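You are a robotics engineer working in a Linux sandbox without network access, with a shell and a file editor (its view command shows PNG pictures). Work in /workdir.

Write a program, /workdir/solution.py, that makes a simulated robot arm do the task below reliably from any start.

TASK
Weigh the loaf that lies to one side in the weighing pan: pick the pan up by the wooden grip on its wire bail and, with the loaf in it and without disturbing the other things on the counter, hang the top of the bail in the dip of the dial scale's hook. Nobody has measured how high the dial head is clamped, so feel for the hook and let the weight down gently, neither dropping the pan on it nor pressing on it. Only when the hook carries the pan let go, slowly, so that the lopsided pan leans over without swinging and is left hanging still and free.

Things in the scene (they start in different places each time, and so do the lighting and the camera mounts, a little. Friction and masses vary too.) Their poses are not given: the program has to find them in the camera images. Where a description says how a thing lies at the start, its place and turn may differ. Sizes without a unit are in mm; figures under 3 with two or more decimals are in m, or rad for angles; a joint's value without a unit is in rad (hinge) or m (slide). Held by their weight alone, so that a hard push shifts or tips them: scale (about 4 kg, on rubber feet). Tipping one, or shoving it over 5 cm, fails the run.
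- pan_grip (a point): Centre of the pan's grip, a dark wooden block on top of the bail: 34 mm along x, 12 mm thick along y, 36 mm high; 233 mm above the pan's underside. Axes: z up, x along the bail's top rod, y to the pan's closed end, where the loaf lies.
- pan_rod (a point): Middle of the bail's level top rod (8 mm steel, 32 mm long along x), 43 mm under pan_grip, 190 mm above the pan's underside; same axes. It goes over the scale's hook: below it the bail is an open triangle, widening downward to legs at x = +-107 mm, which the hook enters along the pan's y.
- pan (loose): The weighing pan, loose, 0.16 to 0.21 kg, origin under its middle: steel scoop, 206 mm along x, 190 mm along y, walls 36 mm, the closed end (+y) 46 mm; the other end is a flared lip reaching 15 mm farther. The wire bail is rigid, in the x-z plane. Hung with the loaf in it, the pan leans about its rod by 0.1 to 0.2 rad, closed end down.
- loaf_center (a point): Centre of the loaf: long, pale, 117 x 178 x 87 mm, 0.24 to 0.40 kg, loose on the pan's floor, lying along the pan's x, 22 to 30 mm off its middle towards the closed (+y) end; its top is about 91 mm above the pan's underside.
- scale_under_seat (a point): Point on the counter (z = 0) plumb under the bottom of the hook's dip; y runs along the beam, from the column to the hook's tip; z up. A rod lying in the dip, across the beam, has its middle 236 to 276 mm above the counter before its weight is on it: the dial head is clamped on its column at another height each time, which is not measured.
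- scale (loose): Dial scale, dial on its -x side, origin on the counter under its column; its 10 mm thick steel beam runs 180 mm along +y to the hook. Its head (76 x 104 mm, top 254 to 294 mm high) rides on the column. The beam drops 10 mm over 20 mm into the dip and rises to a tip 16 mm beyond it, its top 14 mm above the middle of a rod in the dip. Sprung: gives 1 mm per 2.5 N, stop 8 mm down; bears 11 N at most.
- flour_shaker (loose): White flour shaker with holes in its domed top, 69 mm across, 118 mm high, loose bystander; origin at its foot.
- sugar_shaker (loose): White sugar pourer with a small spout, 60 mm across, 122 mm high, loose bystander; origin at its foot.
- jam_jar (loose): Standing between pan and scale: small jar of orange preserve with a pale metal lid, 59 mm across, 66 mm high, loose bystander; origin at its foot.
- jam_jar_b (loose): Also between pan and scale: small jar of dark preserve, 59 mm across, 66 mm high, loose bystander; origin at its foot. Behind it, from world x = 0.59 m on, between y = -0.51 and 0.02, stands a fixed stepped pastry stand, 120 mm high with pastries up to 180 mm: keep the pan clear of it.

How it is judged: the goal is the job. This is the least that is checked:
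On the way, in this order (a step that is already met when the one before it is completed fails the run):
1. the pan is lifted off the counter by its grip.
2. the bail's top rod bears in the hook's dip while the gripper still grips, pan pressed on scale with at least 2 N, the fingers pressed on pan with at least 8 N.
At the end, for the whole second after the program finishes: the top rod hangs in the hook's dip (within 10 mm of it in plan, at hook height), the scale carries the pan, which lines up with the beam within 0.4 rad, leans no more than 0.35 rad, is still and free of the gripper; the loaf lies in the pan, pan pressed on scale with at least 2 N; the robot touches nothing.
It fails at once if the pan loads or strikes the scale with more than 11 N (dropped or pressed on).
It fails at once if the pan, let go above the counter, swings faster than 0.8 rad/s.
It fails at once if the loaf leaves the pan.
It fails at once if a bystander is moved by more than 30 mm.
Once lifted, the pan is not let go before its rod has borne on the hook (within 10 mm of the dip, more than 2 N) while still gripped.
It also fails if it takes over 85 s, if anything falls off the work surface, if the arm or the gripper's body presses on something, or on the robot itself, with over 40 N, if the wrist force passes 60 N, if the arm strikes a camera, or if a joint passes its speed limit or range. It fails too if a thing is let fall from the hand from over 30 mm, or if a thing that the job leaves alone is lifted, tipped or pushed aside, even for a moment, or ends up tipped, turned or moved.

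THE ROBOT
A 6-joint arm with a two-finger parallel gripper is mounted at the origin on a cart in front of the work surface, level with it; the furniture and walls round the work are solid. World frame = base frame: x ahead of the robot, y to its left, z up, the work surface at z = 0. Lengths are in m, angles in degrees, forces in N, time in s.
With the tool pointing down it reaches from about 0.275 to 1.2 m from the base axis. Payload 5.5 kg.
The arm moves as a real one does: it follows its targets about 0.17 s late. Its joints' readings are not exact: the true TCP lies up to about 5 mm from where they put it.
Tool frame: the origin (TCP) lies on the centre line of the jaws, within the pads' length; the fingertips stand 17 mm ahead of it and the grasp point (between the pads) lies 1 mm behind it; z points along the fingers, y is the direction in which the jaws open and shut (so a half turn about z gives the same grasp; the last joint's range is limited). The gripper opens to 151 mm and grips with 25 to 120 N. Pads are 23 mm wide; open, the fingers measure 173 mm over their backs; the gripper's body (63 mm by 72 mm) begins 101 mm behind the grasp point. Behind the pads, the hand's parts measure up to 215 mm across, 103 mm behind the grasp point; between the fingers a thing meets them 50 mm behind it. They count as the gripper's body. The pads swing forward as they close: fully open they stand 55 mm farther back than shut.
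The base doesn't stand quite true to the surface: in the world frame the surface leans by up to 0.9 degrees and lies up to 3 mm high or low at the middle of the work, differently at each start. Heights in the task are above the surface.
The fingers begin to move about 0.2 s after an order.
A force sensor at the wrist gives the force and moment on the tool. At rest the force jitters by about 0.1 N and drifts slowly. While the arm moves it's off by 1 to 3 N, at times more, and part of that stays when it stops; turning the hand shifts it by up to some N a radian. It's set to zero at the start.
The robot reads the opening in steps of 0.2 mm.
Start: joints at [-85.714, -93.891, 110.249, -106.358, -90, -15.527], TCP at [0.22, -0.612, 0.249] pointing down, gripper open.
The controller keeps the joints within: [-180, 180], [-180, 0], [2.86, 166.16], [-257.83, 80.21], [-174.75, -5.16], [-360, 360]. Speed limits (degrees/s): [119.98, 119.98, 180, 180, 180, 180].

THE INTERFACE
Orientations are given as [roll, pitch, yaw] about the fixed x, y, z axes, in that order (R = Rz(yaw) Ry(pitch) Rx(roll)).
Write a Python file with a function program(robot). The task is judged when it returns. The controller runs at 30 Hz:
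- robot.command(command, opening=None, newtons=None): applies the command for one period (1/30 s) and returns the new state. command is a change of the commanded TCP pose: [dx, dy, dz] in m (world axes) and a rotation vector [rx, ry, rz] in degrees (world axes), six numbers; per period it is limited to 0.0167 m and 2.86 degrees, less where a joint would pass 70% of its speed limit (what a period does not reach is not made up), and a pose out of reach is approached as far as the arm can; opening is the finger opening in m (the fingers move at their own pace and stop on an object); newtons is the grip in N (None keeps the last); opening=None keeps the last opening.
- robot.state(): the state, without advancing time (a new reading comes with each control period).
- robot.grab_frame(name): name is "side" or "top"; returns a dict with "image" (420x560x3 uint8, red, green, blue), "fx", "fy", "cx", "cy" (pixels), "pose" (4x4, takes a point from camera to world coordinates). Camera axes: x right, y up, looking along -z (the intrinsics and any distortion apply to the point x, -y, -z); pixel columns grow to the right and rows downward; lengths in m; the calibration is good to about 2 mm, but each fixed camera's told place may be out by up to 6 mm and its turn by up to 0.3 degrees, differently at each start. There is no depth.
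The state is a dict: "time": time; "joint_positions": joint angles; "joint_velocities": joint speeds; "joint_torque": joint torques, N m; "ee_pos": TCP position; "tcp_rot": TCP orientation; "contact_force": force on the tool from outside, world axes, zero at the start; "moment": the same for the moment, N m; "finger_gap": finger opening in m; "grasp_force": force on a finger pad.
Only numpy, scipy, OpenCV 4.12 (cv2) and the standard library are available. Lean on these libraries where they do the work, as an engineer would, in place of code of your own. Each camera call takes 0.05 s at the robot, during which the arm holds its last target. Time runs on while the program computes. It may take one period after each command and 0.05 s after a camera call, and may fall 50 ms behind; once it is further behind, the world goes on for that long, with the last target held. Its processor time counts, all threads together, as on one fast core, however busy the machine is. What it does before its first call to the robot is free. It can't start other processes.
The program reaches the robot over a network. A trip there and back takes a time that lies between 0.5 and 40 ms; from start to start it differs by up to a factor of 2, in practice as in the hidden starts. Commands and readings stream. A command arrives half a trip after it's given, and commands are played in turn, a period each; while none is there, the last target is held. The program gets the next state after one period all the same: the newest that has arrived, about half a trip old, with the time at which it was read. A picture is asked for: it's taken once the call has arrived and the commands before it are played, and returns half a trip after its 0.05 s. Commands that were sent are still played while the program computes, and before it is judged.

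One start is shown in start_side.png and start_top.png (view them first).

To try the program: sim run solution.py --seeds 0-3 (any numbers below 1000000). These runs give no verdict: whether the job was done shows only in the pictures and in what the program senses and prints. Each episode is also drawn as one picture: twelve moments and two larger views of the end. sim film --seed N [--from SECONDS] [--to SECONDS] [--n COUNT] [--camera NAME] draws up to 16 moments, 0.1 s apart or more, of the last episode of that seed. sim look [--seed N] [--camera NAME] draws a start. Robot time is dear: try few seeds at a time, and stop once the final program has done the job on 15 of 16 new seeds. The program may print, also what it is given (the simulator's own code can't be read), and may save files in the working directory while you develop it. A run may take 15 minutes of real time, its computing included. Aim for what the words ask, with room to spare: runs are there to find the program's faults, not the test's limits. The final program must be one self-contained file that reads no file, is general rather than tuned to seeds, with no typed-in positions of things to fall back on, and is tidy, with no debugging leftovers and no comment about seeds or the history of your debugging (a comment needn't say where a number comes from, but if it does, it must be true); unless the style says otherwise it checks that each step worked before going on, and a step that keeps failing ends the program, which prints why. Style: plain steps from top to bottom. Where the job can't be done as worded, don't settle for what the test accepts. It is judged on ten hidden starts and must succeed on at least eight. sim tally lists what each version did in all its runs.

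View /workdir/start_side.png

View /workdir/start_top.png

```bash
cd /workdir; ls -la; sim --help; sim run --help; sim look --help; sim film --help; nproc; python3 -c "import matplotlib"
```

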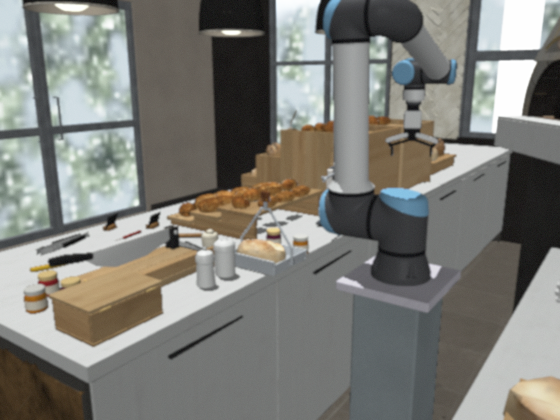

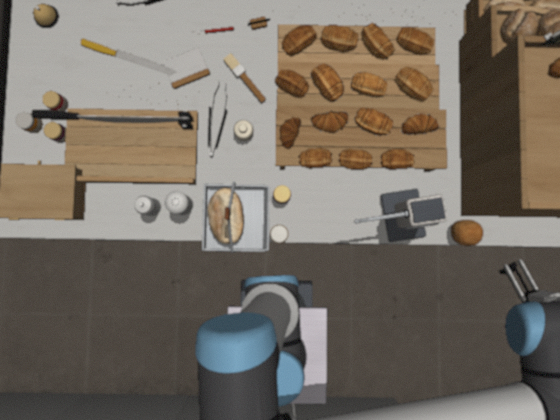

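```text
total 692
drwxr-xr-x  3 agent agent   4096 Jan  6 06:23 .
drwxr-xr-x 23 root  root    4096 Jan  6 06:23 ..
drwxr-xr-x  2 agent agent   4096 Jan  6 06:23 pics
-rw-r--r--  1 agent agent 335651 Jan  1  1970 start_side.png
-rw-r--r--  1 agent agent 357959 Jan  1  1970 start_top.png
usage: sim [-h] {run,look,film,tally} ...

positional arguments:
  {run,look,film,tally}

options:
  -h, --help            show this help message and exit
usage: sim run [-h] [--seeds SEEDS] [--film] program

positional arguments:
  program

options:
  -h, --help     show this help message and exit
  --seeds SEEDS
  --film
usage: sim look [-h] [--seed SEED] [--camera CAMERA]

options:
  -h, --help       show this help message and exit
  --seed SEED
  --camera CAMERA
usage: sim film [-h] [--seed SEED] [--from START] [--to STOP] [--n N]
                [--camera CAMERA]

options:
  -h, --help       show this help message and exit
  --seed SEED
  --from START
  --to STOP
  --n N
  --camera CAMERA
4
Traceback (most recent call last):
  File "<string>", line 1, in <module>
    import matplotlib
ModuleNotFoundError: No module named 'matplotlib'
```

```bash
cd /workdir; mkdir -p d; cat > grab.py <<'E'
import numpy as np, pickle, time
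def program(robot):
    s=robot.state(); print(s)
    fr={n:robot.grab_frame(n) for n in ("side","top")}
    for n,f in fr.items(): print(n,{k:v for k,v in f.items() if k!="image"})
    pickle.dump(fr,open("d/g_%d.pkl"%(time.time()*1000),"wb"))
E
sim run grab.py --seeds 0-1; ls d pics; sim look --seed 2; ls pics
```

```text
seed 0: ran (1.44 s)
  peaks (forces smoothed over 0.04 s; joint_speed as a share of its limit): {'wrist_N': 0.03, 'joint_speed': 0.0}
  printed:
    {'time': 0.0, 'joint_positions': array([ -85.71464007,  -93.89066567,  110.24882701, -106.35809969,
            -90.00025273,  -15.52754555]), 'joint_velocities': array([ 0.05688983, -0.03341904, -0.12372756, -0.05703678, -0.11019053,
           -0.00530701]), 'joint_torque': array([-2.77656878e-01, -3.94610682e+01, -4.73887191e+01, -4.58588641e+00,
           -1.19039047e-02,  3.42454872e-03]), 'ee_pos': array([ 0.22031083, -0.61153892,  0.24900818]), 'tcp_rot': array([ 1.79999773e+02,  1.27058101e-04, -7.01870945e+01]), 'contact_force': array([0., 0., 0.]), 'moment': array([-2.99880770e-05, -4.21941824e-04,  2.55236997e-04]), 'grasp_force': 0.0, 'finger_gap': 0.15088}
    side {'fx': 510.02846857708164, 'fy': 510.02846857708164, 'cx': 283.06059773235353, 'cy': 211.7387476494366, 'pose': array([[-0.82429492,  0.13072192, -0.55086265, -0.57568757],
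           [-0.56581304, -0.22429658,  0.79343976,  1.47411679],
           [-0.01983664,  0.96571363,  0.2588507 ,  0.63320777],
           [ 0.        ,  0.        ,  0.        ,  1.        ]])}
    top {'fx': 454.6272153946363, 'fy': 454.6272153946363, 'cx': 280.02060736649827, 'cy': 206.88681128603437, 'pose': array([[ 0.00267907,  0.99715607, -0.07531663,  0.37301468],
           [-0.99997399,  0.00216705, -0.00687922,  0.01261205],
           [-0.00669644,  0.0753331 ,  0.99713594,  1.46682535],
           [ 0.        ,  0.        ,  0.        ,  1.        ]])}
seed 1: ran (1.44 s)
  peaks (forces smoothed over 0.04 s; joint_speed as a share of its limit): {'wrist_N': 0.04, 'joint_speed': 0.0}
  printed:
    {'time': 0.0, 'joint_positions': array([ -85.71444586,  -93.89049588,  110.24856225, -106.35829334,
            -90.00020501,  -15.52706853]), 'joint_velocities': array([-2.91493579e-02,  1.86808569e-02, -8.71371563e-02,  1.14306764e-04,
            1.19588642e-01,  1.07705792e-01]), 'joint_torque': array([ 5.18863112e-01, -4.01590257e+01, -4.72537174e+01, -4.55879310e+00,
            3.78410495e-02,  8.26961547e-03]), 'ee_pos': array([ 0.22031352, -0.61154215,  0.24900982]), 'tcp_rot': array([ 1.79999742e+02, -1.63799540e-04, -7.01873773e+01]), 'contact_force': array([0., 0., 0.]), 'moment': array([0.00489055, 0.00326018, 0.00184281]), 'grasp_force': 0.0, 'finger_gap': 0.15088}
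    side {'fx': 510.02846857708164, 'fy': 510.02846857708164, 'cx': 283.06059773235353, 'cy': 211.7387476494366, 'pose': array([[-0.83141904,  0.1542712 , -0.53380031, -0.55022915],
           [-0.55563537, -0.22491498,  0.80042651,  1.48487396],
           [ 0.00342307,  0.96208817,  0.27271713,  0.65246143],
           [ 0.        ,  0.        ,  0.        ,  1.        ]])}
    top {'fx': 454.6272153946363, 'fy': 454.6272153946363, 'cx': 280.02060736649827, 'cy': 206.88681128603437, 'pose': array([[-0.01921882,  0.99906986, -0.03860128,  0.39054328],
           [-0.99979307, -0.01894659,  0.00740582,  0.01536684],
           [ 0.00666757,  0.03873562,  0.99922725,  1.4604022 ],
           [ 0.        ,  0.        ,  0.        ,  1.        ]])}
2 run
d:
g_1799216607349.pkl
g_1799216607354.pkl

pics:
picture: /workdir/pics/look_1.png
look_1.png
```

```bash
cd /workdir; sim run grab.py --seeds 2-11 | grep -c ran; sim look --camera foo; ls d; cat > mont.py <<'E'
import pickle,glob,cv2,numpy as np
fs=sorted(glob.glob('d/g_*.pkl'))
T=[];S=[]
for f in fs:
    d=pickle.load(open(f,'rb'))
    T.append(cv2.resize(d['top']['image'][140:290,150:490,::-1],None,fx=2,fy=2,interpolation=cv2.INTER_CUBIC))
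    S.append(cv2.resize(d['side']['image'][130:300,170:420,::-1],None,fx=2,fy=2,interpolation=cv2.INTER_CUBIC))
cv2.imwrite('d/top.png',np.vstack([np.hstack(T[i:i+3]) for i in range(0,12,3)]))
cv2.imwrite('d/side.png',np.vstack([np.hstack(S[i:i+4]) for i in range(0,12,4)]))
E
python3 mont.py
```

View /workdir/pics/look_1.png

View /workdir/d/top.png

View /workdir/d/side.png

```text
10
g_1799216607349.pkl
g_1799216607354.pkl
g_1799216624261.pkl
g_1799216624788.pkl
g_1799216625421.pkl
g_1799216625462.pkl
g_1799216627825.pkl
g_1799216628827.pkl
g_1799216629103.pkl
g_1799216629348.pkl
g_1799216630995.pkl
g_1799216631650.pkl
refused: cameras: side, top
```

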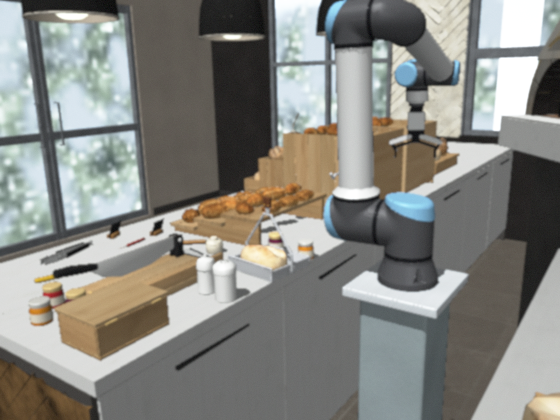

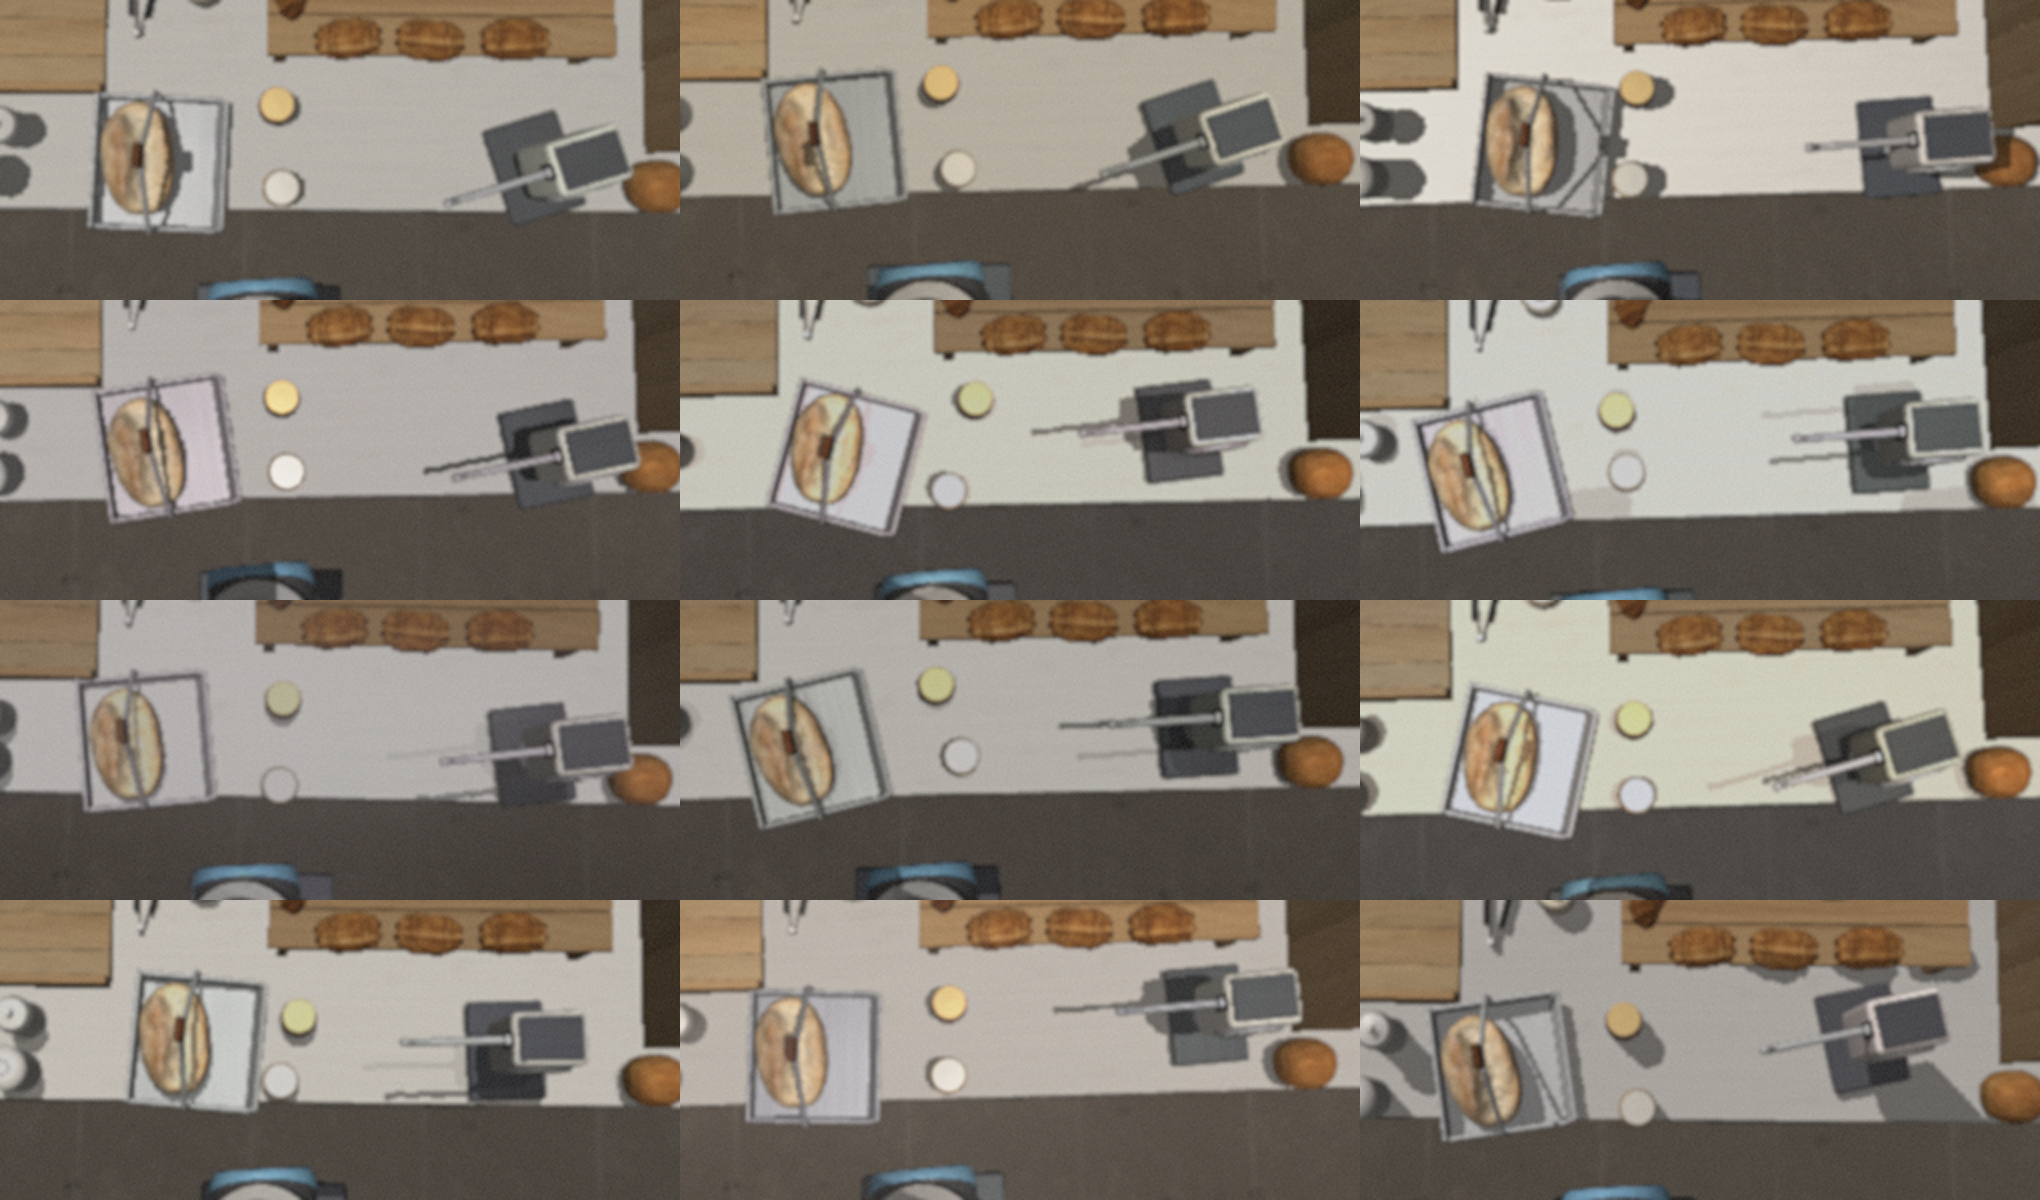

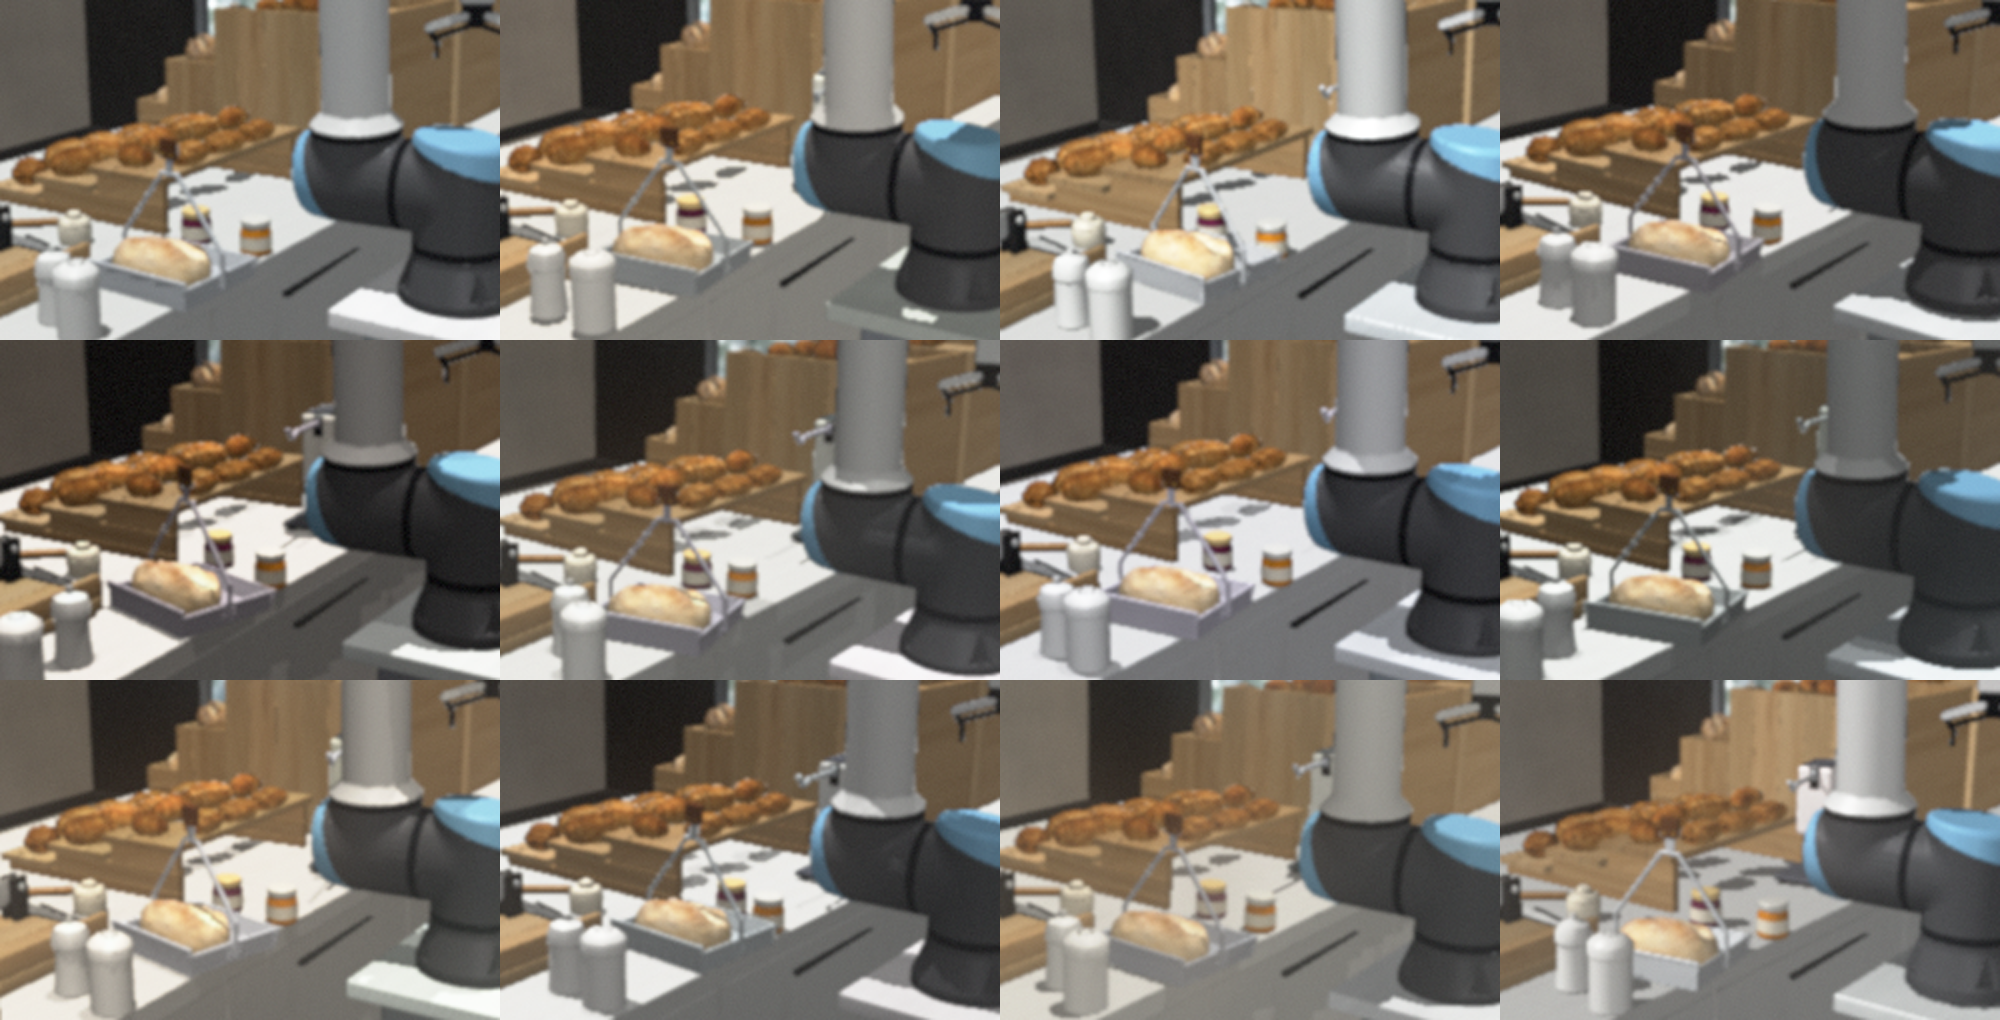

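```bash
cd /workdir; cat > rect.py <<'E'
import pickle,glob,cv2,numpy as np
fs=sorted(glob.glob('d/g_*.pkl'))
def proj(f,P):
    c=(P-f['pose'][:3,3])@f['pose'][:3,:3]
    return np.stack([f['cx']+f['fx']*c[...,0]/-c[...,2],f['cy']+f['fy']*c[...,1]/c[...,2]],-1)
def rect(f,x0,x1,y0,y1,z,r=0.0006):
    X,Y=np.meshgrid(np.arange(x1,x0,-r),np.arange(y1,y0,-r),indexing='ij')
    uv=proj(f,np.stack([X,Y,X*0+z],-1)).astype('f4')
    return cv2.remap(f['image'][...,::-1],uv[...,0],uv[...,1],cv2.INTER_CUBIC)
if __name__=='__main__':
  A=[];B=[]
  for p in fs:
    f=pickle.load(open(p,'rb'))['top']
    A.append(rect(f,.33,.58,-.50,-.12,.26));B.append(rect(f,.31,.61,0.02,.32,.04))
  cv2.imwrite('d/a.png',np.vstack([np.hstack(A[i:i+3]) for i in range(0,12,3)]))
  cv2.imwrite('d/b.png',np.vstack([np.hstack(B[i:i+4]) for i in range(0,12,4)]))
E
python3 rect.py
```

View /workdir/d/a.png

View /workdir/d/b.png

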